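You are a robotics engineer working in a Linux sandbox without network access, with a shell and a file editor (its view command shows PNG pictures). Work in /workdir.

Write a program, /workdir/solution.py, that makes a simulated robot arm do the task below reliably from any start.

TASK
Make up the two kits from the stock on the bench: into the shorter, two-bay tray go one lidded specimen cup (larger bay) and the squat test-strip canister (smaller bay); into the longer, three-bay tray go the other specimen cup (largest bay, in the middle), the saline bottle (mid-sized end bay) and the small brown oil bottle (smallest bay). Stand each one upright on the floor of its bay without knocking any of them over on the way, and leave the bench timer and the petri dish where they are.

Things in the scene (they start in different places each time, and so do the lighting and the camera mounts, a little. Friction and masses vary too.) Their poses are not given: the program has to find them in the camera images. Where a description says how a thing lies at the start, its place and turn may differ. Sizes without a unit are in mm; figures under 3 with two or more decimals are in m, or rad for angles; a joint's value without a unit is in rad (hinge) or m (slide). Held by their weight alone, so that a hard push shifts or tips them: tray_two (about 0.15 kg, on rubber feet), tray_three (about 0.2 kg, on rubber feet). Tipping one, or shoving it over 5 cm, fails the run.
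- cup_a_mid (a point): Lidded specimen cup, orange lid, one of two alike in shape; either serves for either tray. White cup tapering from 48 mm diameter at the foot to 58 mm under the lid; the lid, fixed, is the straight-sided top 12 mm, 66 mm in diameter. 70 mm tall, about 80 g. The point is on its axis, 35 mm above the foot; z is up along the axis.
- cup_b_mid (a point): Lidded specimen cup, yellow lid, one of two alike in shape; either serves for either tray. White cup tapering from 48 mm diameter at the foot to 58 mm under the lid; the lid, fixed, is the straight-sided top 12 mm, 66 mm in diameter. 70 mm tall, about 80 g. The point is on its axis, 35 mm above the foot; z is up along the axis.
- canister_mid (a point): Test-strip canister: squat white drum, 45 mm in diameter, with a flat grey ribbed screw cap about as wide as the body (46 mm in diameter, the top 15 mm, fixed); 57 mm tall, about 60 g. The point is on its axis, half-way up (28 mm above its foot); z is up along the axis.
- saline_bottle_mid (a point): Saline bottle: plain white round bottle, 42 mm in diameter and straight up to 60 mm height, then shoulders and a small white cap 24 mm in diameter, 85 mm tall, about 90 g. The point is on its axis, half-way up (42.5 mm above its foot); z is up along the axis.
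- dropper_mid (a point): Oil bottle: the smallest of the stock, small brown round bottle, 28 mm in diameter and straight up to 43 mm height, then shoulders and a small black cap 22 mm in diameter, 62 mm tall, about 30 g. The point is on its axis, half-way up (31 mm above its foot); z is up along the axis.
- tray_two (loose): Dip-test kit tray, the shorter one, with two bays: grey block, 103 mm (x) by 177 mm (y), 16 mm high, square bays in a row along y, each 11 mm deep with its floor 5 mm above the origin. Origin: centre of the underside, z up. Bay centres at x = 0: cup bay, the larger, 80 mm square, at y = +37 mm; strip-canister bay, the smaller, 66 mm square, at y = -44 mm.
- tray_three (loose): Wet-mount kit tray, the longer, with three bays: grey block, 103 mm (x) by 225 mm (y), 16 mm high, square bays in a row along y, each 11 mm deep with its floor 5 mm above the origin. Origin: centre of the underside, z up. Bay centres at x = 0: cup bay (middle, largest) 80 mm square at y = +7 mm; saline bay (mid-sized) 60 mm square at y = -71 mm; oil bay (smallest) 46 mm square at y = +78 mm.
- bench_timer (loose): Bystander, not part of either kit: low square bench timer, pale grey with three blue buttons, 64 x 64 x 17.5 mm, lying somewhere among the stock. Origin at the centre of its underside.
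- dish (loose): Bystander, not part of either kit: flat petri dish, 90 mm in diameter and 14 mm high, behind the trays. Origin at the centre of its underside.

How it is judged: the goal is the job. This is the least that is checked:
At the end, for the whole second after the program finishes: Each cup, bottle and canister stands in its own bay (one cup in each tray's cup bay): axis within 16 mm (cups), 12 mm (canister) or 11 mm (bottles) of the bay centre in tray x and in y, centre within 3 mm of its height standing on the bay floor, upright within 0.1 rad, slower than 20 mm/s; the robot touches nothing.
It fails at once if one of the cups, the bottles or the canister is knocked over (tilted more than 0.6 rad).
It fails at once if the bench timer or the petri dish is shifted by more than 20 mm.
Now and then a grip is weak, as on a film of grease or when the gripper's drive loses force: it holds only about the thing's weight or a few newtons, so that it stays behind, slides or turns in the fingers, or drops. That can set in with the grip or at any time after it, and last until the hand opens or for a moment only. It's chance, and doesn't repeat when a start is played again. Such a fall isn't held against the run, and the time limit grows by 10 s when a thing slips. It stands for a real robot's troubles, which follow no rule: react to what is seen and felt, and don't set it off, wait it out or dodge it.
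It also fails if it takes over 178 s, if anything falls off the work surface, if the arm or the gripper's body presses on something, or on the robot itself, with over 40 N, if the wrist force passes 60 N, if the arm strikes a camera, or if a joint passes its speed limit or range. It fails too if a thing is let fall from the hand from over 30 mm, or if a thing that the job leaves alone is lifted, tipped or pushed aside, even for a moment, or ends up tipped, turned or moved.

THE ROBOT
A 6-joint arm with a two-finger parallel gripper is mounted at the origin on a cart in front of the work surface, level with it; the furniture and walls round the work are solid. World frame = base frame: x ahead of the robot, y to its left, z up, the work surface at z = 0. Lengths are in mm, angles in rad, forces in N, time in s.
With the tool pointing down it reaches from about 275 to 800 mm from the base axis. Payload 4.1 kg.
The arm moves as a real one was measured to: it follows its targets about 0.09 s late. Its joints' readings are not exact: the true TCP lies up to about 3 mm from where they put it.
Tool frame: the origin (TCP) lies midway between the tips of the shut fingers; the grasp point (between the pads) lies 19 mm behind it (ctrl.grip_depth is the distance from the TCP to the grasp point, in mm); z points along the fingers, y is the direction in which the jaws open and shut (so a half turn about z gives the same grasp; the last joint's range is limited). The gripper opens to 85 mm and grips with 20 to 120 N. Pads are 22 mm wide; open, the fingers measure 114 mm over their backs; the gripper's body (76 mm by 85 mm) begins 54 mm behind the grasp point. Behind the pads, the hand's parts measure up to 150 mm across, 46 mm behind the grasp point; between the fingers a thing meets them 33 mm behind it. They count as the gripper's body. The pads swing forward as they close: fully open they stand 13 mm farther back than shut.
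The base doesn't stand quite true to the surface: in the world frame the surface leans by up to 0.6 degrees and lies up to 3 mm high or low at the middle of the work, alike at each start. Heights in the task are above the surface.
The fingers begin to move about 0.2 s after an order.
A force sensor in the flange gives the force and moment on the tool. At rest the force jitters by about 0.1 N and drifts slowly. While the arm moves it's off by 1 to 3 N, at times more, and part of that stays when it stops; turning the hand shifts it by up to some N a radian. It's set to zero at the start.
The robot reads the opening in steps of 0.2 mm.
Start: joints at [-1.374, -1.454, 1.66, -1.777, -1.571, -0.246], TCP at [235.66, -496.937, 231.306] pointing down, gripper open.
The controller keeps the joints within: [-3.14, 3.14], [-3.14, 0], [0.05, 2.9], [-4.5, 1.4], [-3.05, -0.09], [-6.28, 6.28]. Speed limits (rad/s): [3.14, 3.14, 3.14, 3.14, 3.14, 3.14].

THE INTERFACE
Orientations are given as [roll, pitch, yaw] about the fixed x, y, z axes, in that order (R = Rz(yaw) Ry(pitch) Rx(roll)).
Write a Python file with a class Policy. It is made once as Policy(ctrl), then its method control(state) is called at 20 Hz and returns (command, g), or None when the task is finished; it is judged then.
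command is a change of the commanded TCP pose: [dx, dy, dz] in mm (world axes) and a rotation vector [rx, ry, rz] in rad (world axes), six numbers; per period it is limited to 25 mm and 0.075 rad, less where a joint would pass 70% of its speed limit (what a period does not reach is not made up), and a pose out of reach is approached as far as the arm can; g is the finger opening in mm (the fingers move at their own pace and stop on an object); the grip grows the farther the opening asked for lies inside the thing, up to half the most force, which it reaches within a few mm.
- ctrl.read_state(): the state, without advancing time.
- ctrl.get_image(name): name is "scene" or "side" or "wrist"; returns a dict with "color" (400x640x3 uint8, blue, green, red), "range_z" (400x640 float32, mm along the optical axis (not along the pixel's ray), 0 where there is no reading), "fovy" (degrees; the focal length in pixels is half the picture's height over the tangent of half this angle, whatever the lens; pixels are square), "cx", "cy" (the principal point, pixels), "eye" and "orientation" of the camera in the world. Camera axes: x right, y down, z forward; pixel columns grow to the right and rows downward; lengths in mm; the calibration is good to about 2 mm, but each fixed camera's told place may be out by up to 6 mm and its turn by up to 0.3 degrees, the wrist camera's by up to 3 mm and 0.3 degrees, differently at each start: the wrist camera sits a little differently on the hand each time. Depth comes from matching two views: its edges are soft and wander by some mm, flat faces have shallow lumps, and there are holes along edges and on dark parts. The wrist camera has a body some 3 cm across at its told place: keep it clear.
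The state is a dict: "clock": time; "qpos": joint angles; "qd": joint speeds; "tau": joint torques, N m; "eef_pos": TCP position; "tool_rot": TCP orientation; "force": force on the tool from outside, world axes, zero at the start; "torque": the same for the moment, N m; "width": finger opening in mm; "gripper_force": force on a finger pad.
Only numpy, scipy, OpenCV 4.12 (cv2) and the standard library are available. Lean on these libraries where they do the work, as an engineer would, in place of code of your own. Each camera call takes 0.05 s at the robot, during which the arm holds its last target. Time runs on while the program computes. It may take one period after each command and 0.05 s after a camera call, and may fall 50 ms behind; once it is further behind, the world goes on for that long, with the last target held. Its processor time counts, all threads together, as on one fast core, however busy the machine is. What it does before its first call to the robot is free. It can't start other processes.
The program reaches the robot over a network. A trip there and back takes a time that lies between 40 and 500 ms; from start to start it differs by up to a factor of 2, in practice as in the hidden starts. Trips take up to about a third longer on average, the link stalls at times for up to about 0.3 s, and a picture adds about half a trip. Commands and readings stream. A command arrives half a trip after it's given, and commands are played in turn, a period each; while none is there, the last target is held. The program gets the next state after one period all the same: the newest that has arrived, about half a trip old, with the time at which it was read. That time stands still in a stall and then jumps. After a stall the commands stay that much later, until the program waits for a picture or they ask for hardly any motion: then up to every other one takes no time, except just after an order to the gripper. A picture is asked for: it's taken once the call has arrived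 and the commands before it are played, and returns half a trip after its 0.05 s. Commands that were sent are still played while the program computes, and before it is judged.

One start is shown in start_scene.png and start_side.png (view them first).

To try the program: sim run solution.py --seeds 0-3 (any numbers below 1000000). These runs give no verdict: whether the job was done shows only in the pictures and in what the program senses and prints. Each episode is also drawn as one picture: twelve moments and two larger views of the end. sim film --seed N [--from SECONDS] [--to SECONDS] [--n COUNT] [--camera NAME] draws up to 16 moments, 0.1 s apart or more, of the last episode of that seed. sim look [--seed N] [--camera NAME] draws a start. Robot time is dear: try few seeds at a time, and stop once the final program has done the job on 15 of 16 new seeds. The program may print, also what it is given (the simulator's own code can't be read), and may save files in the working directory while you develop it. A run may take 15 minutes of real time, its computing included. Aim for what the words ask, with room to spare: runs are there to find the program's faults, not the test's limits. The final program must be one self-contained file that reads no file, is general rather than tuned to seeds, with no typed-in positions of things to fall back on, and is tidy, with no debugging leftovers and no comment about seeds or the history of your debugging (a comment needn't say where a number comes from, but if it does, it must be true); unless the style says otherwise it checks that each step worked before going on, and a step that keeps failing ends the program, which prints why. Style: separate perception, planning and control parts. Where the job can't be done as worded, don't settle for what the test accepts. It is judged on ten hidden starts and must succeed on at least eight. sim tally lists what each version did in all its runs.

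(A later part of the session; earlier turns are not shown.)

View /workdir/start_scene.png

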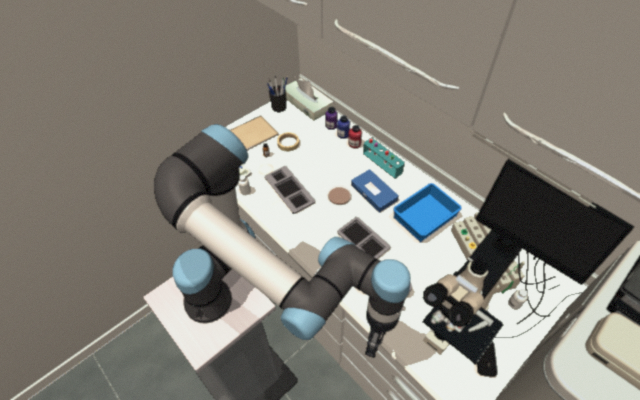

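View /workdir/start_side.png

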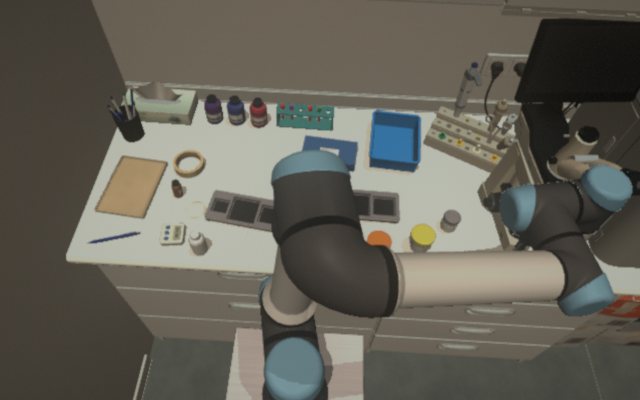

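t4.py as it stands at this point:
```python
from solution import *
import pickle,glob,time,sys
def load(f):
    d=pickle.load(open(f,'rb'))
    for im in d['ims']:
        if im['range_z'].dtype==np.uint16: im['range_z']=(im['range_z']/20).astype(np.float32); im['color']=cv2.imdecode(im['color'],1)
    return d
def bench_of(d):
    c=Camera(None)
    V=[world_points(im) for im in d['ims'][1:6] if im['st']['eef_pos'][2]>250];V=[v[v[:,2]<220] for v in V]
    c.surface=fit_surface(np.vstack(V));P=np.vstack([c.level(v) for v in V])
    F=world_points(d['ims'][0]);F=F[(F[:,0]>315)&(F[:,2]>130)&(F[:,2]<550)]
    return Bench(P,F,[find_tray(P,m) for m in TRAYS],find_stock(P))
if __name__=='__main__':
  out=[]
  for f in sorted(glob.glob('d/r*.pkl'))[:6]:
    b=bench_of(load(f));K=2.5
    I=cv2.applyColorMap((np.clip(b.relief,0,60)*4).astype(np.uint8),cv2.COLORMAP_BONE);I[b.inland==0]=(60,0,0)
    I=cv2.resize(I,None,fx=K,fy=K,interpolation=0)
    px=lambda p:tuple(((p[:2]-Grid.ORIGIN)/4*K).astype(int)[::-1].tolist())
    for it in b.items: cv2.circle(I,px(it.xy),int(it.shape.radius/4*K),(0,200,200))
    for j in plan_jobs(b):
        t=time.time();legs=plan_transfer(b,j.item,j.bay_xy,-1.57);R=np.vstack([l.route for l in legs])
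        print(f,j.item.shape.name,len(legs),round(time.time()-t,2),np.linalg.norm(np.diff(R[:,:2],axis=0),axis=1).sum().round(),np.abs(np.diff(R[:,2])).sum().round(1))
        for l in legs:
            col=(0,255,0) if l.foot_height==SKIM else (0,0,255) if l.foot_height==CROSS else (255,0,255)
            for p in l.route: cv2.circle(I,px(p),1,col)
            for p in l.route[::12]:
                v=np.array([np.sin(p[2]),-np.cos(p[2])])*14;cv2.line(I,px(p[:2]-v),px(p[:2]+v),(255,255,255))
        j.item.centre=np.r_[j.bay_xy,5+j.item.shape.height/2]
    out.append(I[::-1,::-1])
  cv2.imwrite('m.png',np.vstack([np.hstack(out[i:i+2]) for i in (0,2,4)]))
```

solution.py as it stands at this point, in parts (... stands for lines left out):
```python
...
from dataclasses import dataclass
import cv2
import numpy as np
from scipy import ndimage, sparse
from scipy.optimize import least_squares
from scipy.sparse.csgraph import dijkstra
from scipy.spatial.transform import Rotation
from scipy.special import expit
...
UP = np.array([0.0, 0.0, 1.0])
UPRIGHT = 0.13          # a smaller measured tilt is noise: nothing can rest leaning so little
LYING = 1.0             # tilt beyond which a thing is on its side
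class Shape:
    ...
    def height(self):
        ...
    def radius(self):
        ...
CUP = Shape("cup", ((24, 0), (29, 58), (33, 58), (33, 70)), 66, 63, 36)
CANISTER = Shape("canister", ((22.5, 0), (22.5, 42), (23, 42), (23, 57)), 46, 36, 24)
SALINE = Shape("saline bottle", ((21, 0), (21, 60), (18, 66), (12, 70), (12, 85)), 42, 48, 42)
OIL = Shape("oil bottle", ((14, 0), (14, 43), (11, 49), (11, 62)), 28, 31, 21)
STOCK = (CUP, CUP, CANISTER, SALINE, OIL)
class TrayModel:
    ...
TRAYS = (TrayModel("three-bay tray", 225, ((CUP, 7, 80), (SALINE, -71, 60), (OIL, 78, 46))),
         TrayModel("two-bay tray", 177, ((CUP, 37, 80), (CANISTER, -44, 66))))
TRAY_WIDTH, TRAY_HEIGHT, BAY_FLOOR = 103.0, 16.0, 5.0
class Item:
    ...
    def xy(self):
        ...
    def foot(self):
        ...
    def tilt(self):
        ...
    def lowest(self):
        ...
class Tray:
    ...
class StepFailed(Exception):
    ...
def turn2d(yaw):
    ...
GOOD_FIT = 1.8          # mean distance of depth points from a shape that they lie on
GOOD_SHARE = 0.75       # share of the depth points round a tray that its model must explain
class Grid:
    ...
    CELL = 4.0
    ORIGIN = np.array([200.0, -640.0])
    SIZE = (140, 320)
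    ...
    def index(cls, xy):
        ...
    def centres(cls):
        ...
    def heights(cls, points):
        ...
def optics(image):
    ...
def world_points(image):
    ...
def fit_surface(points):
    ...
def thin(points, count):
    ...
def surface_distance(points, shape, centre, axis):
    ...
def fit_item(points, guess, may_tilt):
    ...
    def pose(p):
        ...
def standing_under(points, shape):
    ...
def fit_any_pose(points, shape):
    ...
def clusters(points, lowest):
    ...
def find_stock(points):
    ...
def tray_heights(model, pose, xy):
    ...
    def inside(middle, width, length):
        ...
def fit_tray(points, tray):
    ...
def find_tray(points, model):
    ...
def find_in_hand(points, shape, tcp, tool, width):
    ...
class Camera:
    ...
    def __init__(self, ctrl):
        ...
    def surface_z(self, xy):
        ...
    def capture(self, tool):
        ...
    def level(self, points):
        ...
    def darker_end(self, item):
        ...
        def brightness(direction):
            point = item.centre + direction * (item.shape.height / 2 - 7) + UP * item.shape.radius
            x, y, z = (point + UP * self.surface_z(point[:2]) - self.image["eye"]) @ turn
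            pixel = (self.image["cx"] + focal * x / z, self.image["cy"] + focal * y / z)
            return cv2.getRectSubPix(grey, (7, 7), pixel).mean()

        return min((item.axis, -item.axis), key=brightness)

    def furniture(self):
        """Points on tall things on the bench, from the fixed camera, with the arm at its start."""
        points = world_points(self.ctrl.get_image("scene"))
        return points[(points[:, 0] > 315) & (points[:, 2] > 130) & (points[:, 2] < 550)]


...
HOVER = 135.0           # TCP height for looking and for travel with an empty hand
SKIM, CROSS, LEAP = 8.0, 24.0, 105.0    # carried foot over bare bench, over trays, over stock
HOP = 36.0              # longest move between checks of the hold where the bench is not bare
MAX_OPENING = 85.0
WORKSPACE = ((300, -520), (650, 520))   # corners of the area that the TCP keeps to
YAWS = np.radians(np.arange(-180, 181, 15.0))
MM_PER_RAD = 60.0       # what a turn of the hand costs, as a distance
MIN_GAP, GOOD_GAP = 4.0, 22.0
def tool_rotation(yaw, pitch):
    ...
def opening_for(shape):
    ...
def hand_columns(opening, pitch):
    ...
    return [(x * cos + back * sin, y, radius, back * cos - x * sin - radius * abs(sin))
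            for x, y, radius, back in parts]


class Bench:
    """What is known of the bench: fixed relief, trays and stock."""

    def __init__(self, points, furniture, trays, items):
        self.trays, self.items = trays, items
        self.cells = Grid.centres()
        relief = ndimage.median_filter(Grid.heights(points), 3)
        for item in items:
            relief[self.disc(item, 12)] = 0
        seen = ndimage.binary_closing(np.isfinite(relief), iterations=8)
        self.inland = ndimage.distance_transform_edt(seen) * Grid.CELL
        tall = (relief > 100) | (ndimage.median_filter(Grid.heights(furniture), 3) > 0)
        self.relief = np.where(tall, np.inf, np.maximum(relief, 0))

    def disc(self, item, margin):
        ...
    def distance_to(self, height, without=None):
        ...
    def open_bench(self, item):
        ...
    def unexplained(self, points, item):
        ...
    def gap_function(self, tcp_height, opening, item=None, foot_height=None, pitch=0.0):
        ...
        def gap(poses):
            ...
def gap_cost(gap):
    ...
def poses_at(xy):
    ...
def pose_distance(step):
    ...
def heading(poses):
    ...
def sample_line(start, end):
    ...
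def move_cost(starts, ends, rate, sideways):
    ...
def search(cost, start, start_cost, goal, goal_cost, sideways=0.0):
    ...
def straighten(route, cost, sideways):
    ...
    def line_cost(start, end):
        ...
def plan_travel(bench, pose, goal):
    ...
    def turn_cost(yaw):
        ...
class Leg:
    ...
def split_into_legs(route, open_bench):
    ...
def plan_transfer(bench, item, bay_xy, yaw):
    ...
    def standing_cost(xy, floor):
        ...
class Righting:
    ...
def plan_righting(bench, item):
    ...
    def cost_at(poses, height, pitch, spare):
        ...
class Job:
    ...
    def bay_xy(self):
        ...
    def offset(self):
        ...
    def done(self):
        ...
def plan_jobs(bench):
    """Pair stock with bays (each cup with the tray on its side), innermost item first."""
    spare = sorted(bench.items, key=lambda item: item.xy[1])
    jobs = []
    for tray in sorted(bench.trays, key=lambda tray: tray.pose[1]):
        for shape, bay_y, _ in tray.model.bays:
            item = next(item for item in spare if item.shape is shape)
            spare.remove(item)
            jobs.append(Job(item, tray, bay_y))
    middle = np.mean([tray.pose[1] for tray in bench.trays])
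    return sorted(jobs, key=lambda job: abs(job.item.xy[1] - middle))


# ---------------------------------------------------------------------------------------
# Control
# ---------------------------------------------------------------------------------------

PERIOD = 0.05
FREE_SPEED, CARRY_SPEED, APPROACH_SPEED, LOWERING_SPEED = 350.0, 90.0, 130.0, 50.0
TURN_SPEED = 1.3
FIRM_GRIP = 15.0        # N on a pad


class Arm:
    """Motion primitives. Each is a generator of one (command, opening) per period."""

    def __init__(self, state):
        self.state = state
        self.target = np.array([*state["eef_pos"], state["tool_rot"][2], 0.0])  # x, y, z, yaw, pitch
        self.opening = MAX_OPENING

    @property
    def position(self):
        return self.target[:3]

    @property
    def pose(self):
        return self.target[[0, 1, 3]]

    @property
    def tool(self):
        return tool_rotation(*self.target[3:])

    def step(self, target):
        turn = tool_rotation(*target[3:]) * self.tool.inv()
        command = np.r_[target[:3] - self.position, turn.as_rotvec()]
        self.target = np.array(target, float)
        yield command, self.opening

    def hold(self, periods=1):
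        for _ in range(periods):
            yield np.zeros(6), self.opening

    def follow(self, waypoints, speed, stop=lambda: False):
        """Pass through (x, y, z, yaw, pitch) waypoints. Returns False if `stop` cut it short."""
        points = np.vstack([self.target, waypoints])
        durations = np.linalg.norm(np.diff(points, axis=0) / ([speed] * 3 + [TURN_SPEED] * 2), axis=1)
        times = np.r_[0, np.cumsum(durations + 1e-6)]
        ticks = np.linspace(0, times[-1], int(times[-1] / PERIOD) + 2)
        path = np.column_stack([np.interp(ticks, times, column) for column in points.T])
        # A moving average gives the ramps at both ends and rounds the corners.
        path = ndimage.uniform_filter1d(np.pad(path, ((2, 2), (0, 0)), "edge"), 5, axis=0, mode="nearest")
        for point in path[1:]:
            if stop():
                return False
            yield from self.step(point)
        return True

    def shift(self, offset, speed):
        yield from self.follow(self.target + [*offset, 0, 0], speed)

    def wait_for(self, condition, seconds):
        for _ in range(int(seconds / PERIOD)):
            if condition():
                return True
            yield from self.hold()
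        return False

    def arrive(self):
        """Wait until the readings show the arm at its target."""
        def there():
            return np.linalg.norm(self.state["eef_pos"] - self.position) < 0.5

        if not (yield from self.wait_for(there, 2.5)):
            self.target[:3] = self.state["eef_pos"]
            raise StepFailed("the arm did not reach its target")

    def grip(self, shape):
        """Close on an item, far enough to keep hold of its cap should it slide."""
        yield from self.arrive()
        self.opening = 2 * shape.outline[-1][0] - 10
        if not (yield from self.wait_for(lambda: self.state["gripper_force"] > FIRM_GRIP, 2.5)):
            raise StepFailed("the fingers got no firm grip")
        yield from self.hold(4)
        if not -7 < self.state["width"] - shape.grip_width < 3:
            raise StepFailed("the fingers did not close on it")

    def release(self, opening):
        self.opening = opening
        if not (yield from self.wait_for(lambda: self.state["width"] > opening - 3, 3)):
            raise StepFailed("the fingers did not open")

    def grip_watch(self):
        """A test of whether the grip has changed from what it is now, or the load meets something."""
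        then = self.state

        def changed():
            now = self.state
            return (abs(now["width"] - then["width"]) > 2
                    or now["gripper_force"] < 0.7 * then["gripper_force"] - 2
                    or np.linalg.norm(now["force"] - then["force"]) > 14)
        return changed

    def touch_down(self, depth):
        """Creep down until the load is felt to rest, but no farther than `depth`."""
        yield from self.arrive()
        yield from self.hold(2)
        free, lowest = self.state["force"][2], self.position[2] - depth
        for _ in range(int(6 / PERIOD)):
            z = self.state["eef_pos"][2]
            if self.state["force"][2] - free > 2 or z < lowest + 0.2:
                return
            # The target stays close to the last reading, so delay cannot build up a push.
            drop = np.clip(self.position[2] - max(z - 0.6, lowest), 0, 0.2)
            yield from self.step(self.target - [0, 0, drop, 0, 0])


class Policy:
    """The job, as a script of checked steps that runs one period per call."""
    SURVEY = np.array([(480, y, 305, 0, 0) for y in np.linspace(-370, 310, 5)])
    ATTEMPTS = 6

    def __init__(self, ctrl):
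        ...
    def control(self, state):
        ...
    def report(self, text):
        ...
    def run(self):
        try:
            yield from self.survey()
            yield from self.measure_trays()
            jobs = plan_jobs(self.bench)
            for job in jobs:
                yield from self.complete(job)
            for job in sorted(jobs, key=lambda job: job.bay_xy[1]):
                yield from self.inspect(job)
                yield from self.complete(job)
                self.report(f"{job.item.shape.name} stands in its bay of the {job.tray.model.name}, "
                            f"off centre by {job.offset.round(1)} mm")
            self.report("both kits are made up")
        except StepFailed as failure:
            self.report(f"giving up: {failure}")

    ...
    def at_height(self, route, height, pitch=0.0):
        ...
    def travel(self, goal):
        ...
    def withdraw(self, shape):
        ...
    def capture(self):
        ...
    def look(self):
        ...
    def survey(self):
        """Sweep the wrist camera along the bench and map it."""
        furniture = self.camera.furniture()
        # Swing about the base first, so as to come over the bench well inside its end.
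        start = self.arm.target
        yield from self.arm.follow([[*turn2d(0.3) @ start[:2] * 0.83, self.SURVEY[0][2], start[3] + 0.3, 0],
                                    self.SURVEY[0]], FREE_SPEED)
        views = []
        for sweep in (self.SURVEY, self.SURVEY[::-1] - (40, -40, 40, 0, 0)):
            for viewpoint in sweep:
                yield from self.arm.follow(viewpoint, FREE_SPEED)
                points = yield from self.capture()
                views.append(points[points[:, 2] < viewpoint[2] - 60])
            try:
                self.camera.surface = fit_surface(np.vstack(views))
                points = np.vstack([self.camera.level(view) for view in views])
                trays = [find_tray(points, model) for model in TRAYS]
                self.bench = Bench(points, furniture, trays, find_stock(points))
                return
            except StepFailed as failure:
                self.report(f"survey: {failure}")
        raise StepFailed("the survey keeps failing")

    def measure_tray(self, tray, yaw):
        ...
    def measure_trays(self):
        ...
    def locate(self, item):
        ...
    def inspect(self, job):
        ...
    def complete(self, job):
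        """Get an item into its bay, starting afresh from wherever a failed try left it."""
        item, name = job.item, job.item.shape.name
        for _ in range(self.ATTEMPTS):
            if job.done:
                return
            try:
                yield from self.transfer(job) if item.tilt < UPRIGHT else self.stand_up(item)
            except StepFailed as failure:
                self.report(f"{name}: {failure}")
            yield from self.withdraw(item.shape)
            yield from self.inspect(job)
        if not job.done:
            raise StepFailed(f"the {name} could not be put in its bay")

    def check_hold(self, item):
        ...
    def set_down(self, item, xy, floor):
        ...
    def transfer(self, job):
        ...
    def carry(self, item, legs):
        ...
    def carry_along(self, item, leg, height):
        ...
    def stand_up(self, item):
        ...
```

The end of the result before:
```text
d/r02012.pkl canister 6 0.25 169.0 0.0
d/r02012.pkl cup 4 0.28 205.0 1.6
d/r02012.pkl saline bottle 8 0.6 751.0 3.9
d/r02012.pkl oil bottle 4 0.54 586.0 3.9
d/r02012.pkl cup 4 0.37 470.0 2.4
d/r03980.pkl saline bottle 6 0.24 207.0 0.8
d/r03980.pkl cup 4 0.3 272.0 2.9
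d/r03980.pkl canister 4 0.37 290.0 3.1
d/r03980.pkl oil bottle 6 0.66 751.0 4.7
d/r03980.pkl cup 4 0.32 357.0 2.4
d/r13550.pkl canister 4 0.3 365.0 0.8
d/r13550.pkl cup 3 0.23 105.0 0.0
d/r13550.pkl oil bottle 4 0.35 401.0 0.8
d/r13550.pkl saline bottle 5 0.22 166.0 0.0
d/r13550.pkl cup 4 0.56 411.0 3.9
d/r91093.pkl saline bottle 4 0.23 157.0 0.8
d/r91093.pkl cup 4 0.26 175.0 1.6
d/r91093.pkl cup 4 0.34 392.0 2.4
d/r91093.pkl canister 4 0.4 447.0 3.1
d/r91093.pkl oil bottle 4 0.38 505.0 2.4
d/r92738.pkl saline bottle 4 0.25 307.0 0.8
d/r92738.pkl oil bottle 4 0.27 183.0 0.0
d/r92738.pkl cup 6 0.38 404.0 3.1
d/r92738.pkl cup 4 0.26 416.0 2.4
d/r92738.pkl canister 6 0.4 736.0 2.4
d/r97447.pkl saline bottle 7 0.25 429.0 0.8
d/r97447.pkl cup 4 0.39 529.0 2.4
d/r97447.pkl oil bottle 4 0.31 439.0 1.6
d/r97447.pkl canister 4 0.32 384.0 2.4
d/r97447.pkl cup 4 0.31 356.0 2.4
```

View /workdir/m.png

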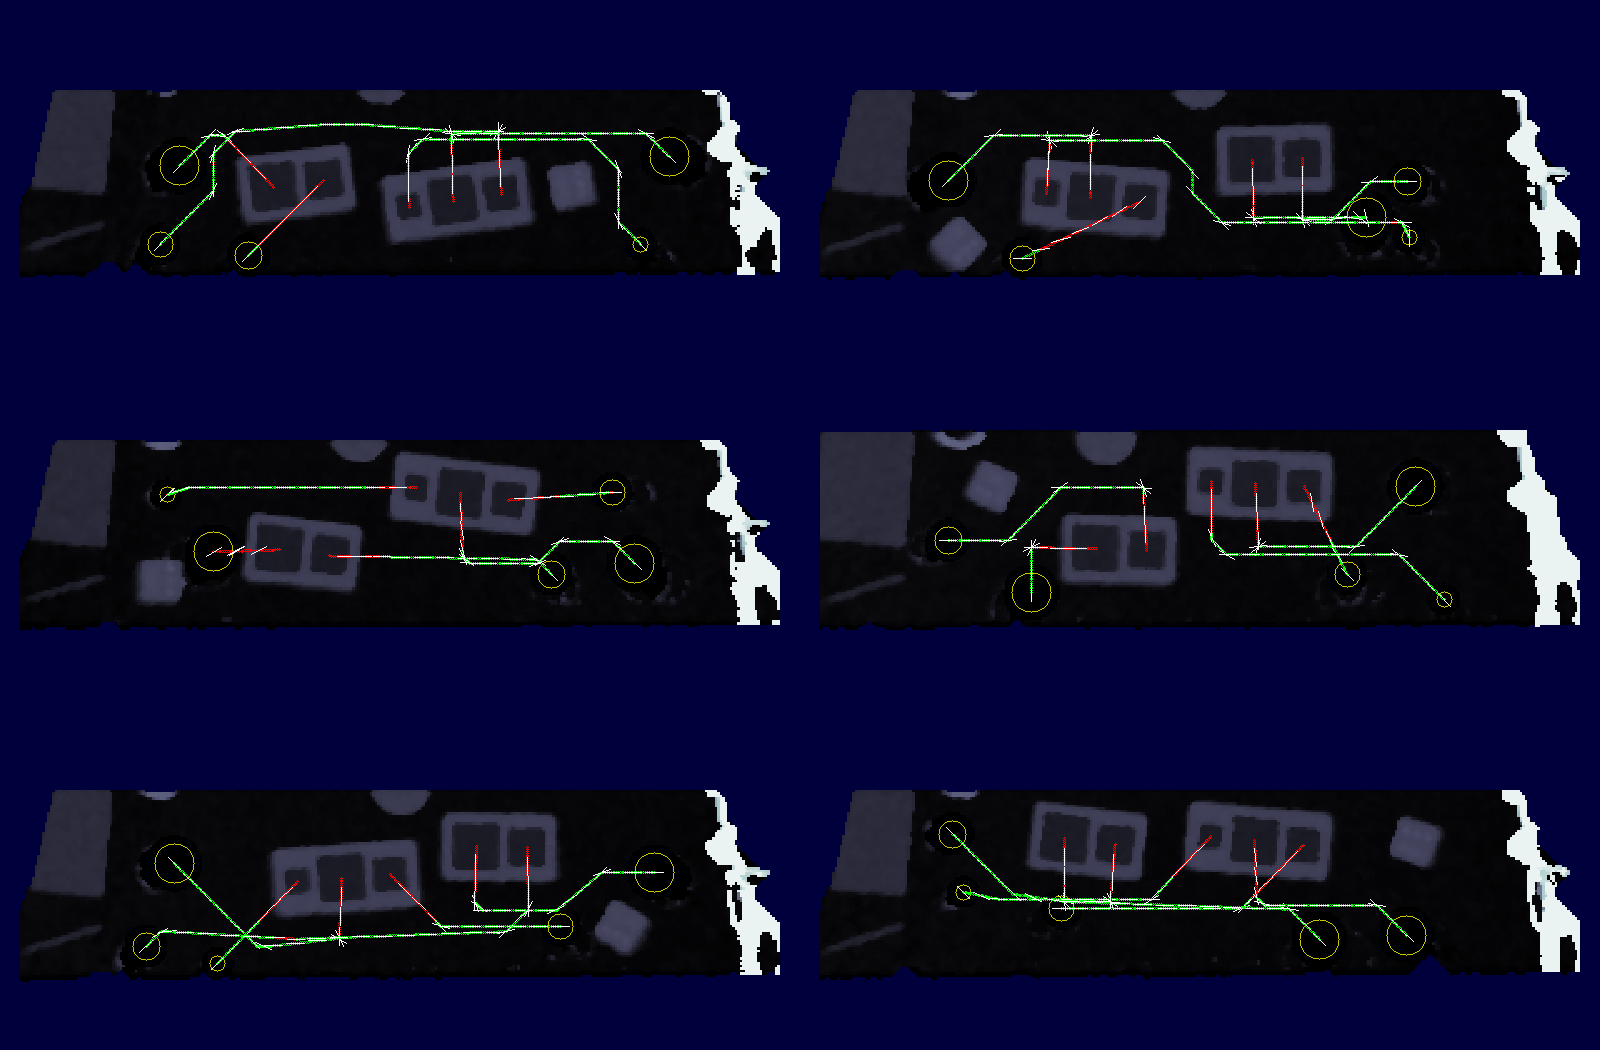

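```bash
cd /workdir; python3 - <<'E'
s=open('solution.py').read()
def rep(a,b):
    global s
    assert s.count(a)==1,a
    s=s.replace(a,b)
def between(a,b,new):
    global s
    i=s.index(a); j=s.index(b,i) if b else len(s)
    s=s[:i]+new+s[j:]
between("    def __init__(self, points, furniture","    def disc",'''    def __init__(self, views, overview, trays, items):
        self.trays, self.items = trays, items
        self.cells = Grid.centres()
        maps = np.array([ndimage.median_filter(Grid.heights(view), 3) for view in views])
        coarse = ndimage.median_filter(Grid.heights(overview), 3)
        tall = (maps.max(0) > 100) | (coarse > 130)
        # The lowest reading of a cell drops the ghosts that single views leave behind edges.
        relief = np.where(np.isfinite(maps), maps, np.inf).min(0)
        surveyed = ndimage.binary_closing(np.isfinite(relief), iterations=8)
        relief = np.where(np.isfinite(relief), relief, np.where(surveyed, 0, coarse))
        self.relief = np.where(tall, np.inf, np.maximum(relief, 0))
        for item in items:
            self.relief[self.disc(item, 10)] = 0
        self.inland = ndimage.distance_transform_edt(surveyed) * Grid.CELL

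''')
between("    def furniture(self)","\n\n# ----",'''    def overview(self):
        """Coarse points on what stands on the bench, from a fixed camera; the arm must be off it."""
        points = world_points(self.ctrl.get_image("scene"))
        return points[(points[:, 0] > 315) & (points[:, 2] > 25) & (points[:, 2] < 550)]
''')
rep("furniture = self.camera.furniture()","overview = self.camera.overview()")
rep('''                points = np.vstack([self.camera.level(view) for view in views])
''','''                levelled = [self.camera.level(view) for view in views]
                points = np.vstack(levelled)
''')
rep("Bench(points, furniture,","Bench(levelled, overview,")
rep('''                yield from self.inspect(job)
                yield from self.complete(job)
''','''                if self.arm.state["clock"] < self.LAST_INSPECTION:
                    yield from self.inspect(job)
                    yield from self.complete(job)
''')
rep('''    ATTEMPTS = 6
''','''    ATTEMPTS = 6
    LAST_INSPECTION = 168.0     # s; later than this there is no time for a second look
''')
open('solution.py','w').write(s)
t=open('t4.py').read()
t=t.replace("P=np.vstack([c.level(v) for v in V])","V=[c.level(v) for v in V];P=np.vstack(V)").replace("F[:,2]>130","F[:,2]>25").replace("Bench(P,","Bench(V,")
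open('t4.py','w').write(t)
E
OMP_NUM_THREADS=1 python3 t4.py >/dev/null
(cat solution.py devtail.py; echo "FAULTS=[('start',10,12,-1.2,0.3)]"; cat faults.py) > devf.py; sim run devf.py --seeds 6
```

View /workdir/m.png

```text
seed 6: ran (159.82 s, 5.83 s of it while the program computed)
  peaks (forces smoothed over 0.04 s; joint_speed as a share of its limit): {'wrist_N': 14.67, 'joint_speed': 0.47}
  printed:
    [   7.4 s] trays [array([545.26, -95.96,  -0.05]), array([440.48, 129.37,  -0.03])] items [('cup', array([371.37, 269.28])), ('cup', array([ 541.66, -344.77])), ('can', array([454.93, 403.27])), ('sal', array([ 400.6 , -235.89])), ('oil', array([ 360.22, -390.78]))]
    [  16.9 s] mount [-0.77  1.12  0.  ]
    [  18.9 s]   #9 located cup foot [372.14 271.79   0.4 ] tilt 0.000
    [  22.0 s]   #10 held foot [372.11 270.12   7.48] relx 1.7 tilt 0.000 w 62.7 f 65 yaw -1.57
    [  22.2 s] FAULT ('start', 10, 12, -1.2, 0.3)
    [  23.6 s]   #11 held foot [430.88 265.96   0.55] relx 2.9 tilt 0.000 w 62.6 f 63 yaw -1.63
    [  23.6 s] cup: the hold was poor, so it was set down
    [  25.3 s]   #12 located cup foot [429.96 267.76   0.45] tilt 0.000
    [  26.8 s]   #13 located cup foot [431.25 266.47   0.55] tilt 0.000
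    [  29.8 s]   #14 held foot [430.28 265.51   7.45] relx 1.3 tilt 0.000 w 63.1 f 66 yaw -2.36
    [  31.8 s]   #15 held foot [440.63 252.81  23.38] relx 1.4 tilt 0.000 w 63.1 f 66 yaw -3.14
    [  33.1 s]   #16 held foot [441.24 223.28  23.35] relx 1.3 tilt 0.000 w 63.1 f 66 yaw -3.14
    [  34.4 s]   #17 held foot [441.64 196.71  23.34] relx 1.5 tilt 0.000 w 63.1 f 66 yaw -3.14
    [  35.5 s]   #18 held foot [442.59 167.18  23.41] relx 1.1 tilt 0.000 w 63.1 f 66 yaw -3.14
    [  39.2 s]   #19 located cup foot [444.15 165.87   6.1 ] tilt 0.000
    [  41.8 s]   #20 located saline bottle foot [ 400.78 -235.28    0.27] tilt 0.000
    [  44.7 s]   #21 held foot [ 400.75 -235.7     7.33] relx 0.5 tilt 0.000 w 38.8 f 60 yaw -1.57
    [  44.9 s] FAULT ('start', 10, 12, -1.2, 0.3)
    [  46.3 s]   #22 held foot [ 466.71 -234.11    0.28] relx -2.0 tilt 0.000 w 37.9 f 59 yaw -1.56
    [  46.3 s] saline bottle: the hold was poor, so it was set down
    [  47.9 s]   #23 located saline bottle foot [ 465.55 -233.87    0.11] tilt 0.000
    [  49.3 s]   #24 located saline bottle foot [ 466.35 -234.05    0.21] tilt 0.000
    [  52.6 s]   #25 held foot [ 466.47 -234.12    0.26] relx -0.3 tilt 0.000 w 26.4 f 4 yaw -0.79
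    [  52.6 s] saline bottle: the hold was poor, so it was set down
    [  54.3 s]   #26 located saline bottle foot [ 466.19 -234.19    0.27] tilt 0.000
    [  55.1 s]   #27 located saline bottle foot [ 466.1  -234.48    0.35] tilt 0.000
    [  58.3 s]   #28 held foot [ 466.28 -234.59    0.29] relx -0.4 tilt 0.000 w 25.7 f 5 yaw -0.79
    [  58.3 s] saline bottle: the hold was poor, so it was set down
    [  60.0 s]   #29 located saline bottle foot [ 466.14 -234.64    0.38] tilt 0.000
    [  60.9 s]   #30 located saline bottle foot [ 466.16 -234.64    0.3 ] tilt 0.000
    [  64.0 s]   #31 held foot [ 466.22 -234.69   23.5 ] relx 0.2 tilt 0.000 w 39.1 f 60 yaw -0.79
    [  65.4 s]   #32 held foot [ 490.28 -213.4    23.67] relx 0.1 tilt 0.000 w 39.1 f 60 yaw -0.79
    [  66.7 s]   #33 held foot [ 516.5  -190.14   23.6 ] relx 0.1 tilt 0.000 w 39.1 f 60 yaw -0.79
    [  67.8 s]   #34 held foot [ 542.76 -166.94   23.6 ] relx 0.1 tilt 0.000 w 39.1 f 60 yaw -0.79
    [  71.8 s]   #35 located saline bottle foot [ 542.49 -167.36    5.82] tilt 0.000
    [  74.1 s]   #36 located cup foot [ 539.96 -346.61    0.47] tilt 0.000
    [  77.1 s]   #37 held foot [ 541.09 -345.38    7.23] relx 1.7 tilt 0.000 w 62.9 f 66 yaw 0.79
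    [  77.4 s] FAULT ('start', 10, 12, -1.2, 0.3)
    [  78.8 s]   #38 held foot [ 497.36 -298.55    0.5 ] relx 1.3 tilt 0.000 w 62.7 f 63 yaw 0.79
    [  78.8 s] cup: the hold was poor, so it was set down
    [  80.6 s]   #39 located cup foot [ 496.07 -297.38    0.48] tilt 0.000
    [  81.5 s]   #40 located cup foot [ 497.77 -300.4     0.51] tilt 0.000
    [  84.3 s]   #41 held foot [ 498.46 -299.61    7.2 ] relx 1.1 tilt 0.000 w 62.9 f 66 yaw 0.79
    [  90.0 s]   #42 held foot [459.84 -93.97  23.91] relx 1.2 tilt 0.000 w 62.9 f 66 yaw -1.57
    [  91.3 s]   #43 held foot [489.28 -92.29  23.42] relx 1.1 tilt 0.000 w 62.9 f 66 yaw -1.57
    [  92.6 s]   #44 held foot [515.78 -90.78  23.33] relx 1.0 tilt 0.000 w 62.9 f 66 yaw -1.57
    [  93.7 s]   #45 held foot [545.25 -89.09  23.27] relx 0.9 tilt 0.000 w 62.9 f 66 yaw -1.57
    [  97.3 s]   #46 located cup foot [546.07 -86.51   6.  ] tilt 0.000
    [ 100.1 s]   #47 located canister foot [458.42 404.82  -0.28] tilt 0.000
    [ 103.4 s]   #48 held foot [458.13 404.79   7.56] relx -0.2 tilt 0.000 w 44.0 f 61 yaw -0.00
    [ 103.7 s] FAULT ('start', 10, 12, -1.2, 0.3)
    [ 105.2 s]   #49 held foot [454.91 335.26  -0.28] relx -0.3 tilt 0.000 w 43.7 f 60 yaw -0.00
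    [ 105.2 s] canister: the hold was poor, so it was set down
    [ 107.0 s]   #50 located canister foot [454.58 334.37  -0.46] tilt 0.000
    [ 107.9 s]   #51 located canister foot [454.34 335.45  -0.34] tilt 0.000
    [ 111.0 s]   #52 held foot [454.88 335.44   7.54] relx 0.6 tilt 0.000 w 44.0 f 61 yaw -0.00
    [ 117.4 s]   #53 held foot [526.56  81.86  23.61] relx 0.5 tilt 0.000 w 44.0 f 61 yaw -1.57
    [ 118.7 s]   #54 held foot [497.24  83.26  23.71] relx 0.4 tilt 0.000 w 44.0 f 61 yaw -1.57
    [ 120.0 s]   #55 held foot [470.89  84.4   23.66] relx 0.5 tilt 0.000 w 44.0 f 61 yaw -1.57
    [ 121.0 s]   #56 held foot [441.6   85.74  23.65] relx 0.4 tilt 0.000 w 44.0 f 61 yaw -1.57
    [ 125.2 s]   #57 located canister foot [441.95  86.85   4.91] tilt 0.000
    [ 127.7 s]   #58 located oil bottle foot [ 359.42 -389.45   -0.11] tilt 0.000
    [ 130.6 s]   #59 held foot [ 359.66 -389.65    7.86] relx 0.3 tilt 0.000 w 25.5 f 59 yaw -0.79
    [ 130.8 s] FAULT ('start', 10, 12, -1.2, 0.3)
    [ 132.2 s]   #60 held foot [ 406.94 -344.94    0.09] relx 0.4 tilt 0.000 w 25.0 f 59 yaw -0.79
    [ 132.2 s] oil bottle: the hold was poor, so it was set down
    [ 134.0 s]   #61 located oil bottle foot [ 406.55 -345.1    -0.06] tilt 0.000
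    [ 135.4 s]   #62 located oil bottle foot [ 406.41 -345.43   -0.02] tilt 0.000
    [ 138.5 s]   #63 held foot [ 406.77 -345.39    7.82] relx 0.4 tilt 0.000 w 25.5 f 59 yaw -0.00
    [ 145.1 s]   #64 held foot [469.49  -9.73  24.81] relx 0.3 tilt 0.000 w 25.5 f 59 yaw -1.57
    [ 146.5 s]   #65 held foot [496.06 -12.72  23.99] relx 0.4 tilt 0.000 w 25.5 f 59 yaw -1.57
    [ 147.7 s]   #66 held foot [522.62 -15.4   23.95] relx 0.3 tilt 0.000 w 25.5 f 59 yaw -1.57
    [ 148.7 s]   #67 held foot [549.19 -18.37  23.88] relx 0.4 tilt 0.000 w 25.5 f 59 yaw -1.57
    [ 152.7 s]   #68 located oil bottle foot [547.52 -17.23   5.57] tilt 0.000
    [ 154.0 s]   #69 located saline bottle foot [ 542.47 -167.35    5.82] tilt 0.000
    [ 154.0 s] saline bottle stands in its bay of the three-bay tray, off centre by [ 0.5 -1.1] mm
    [ 155.0 s]   #70 located cup foot [544.8 -86.4   6.1] tilt 0.000
    [ 155.0 s] cup stands in its bay of the three-bay tray, off centre by [-1.4  2.4] mm
    [ 156.0 s]   #71 located oil bottle foot [548.1  -17.57   5.53] tilt 0.000
    [ 156.0 s] oil bottle stands in its bay of the three-bay tray, off centre by [-1.4  0. ] mm
    [ 157.2 s]   #72 located canister foot [441.08  87.27   4.82] tilt 0.000
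    [ 157.2 s] canister stands in its bay of the two-bay tray, off centre by [0.2 0.7] mm
    [ 158.3 s]   #73 located cup foot [442.23 168.73   5.87] tilt 0.000
    [ 158.3 s] cup stands in its bay of the two-bay tray, off centre by [-1.8  1.6] mm
    [ 158.3 s] both kits are made up
    saved 91093
seed 6 drawn, picture: /workdir/pics/film_13_6.png
1 run
```

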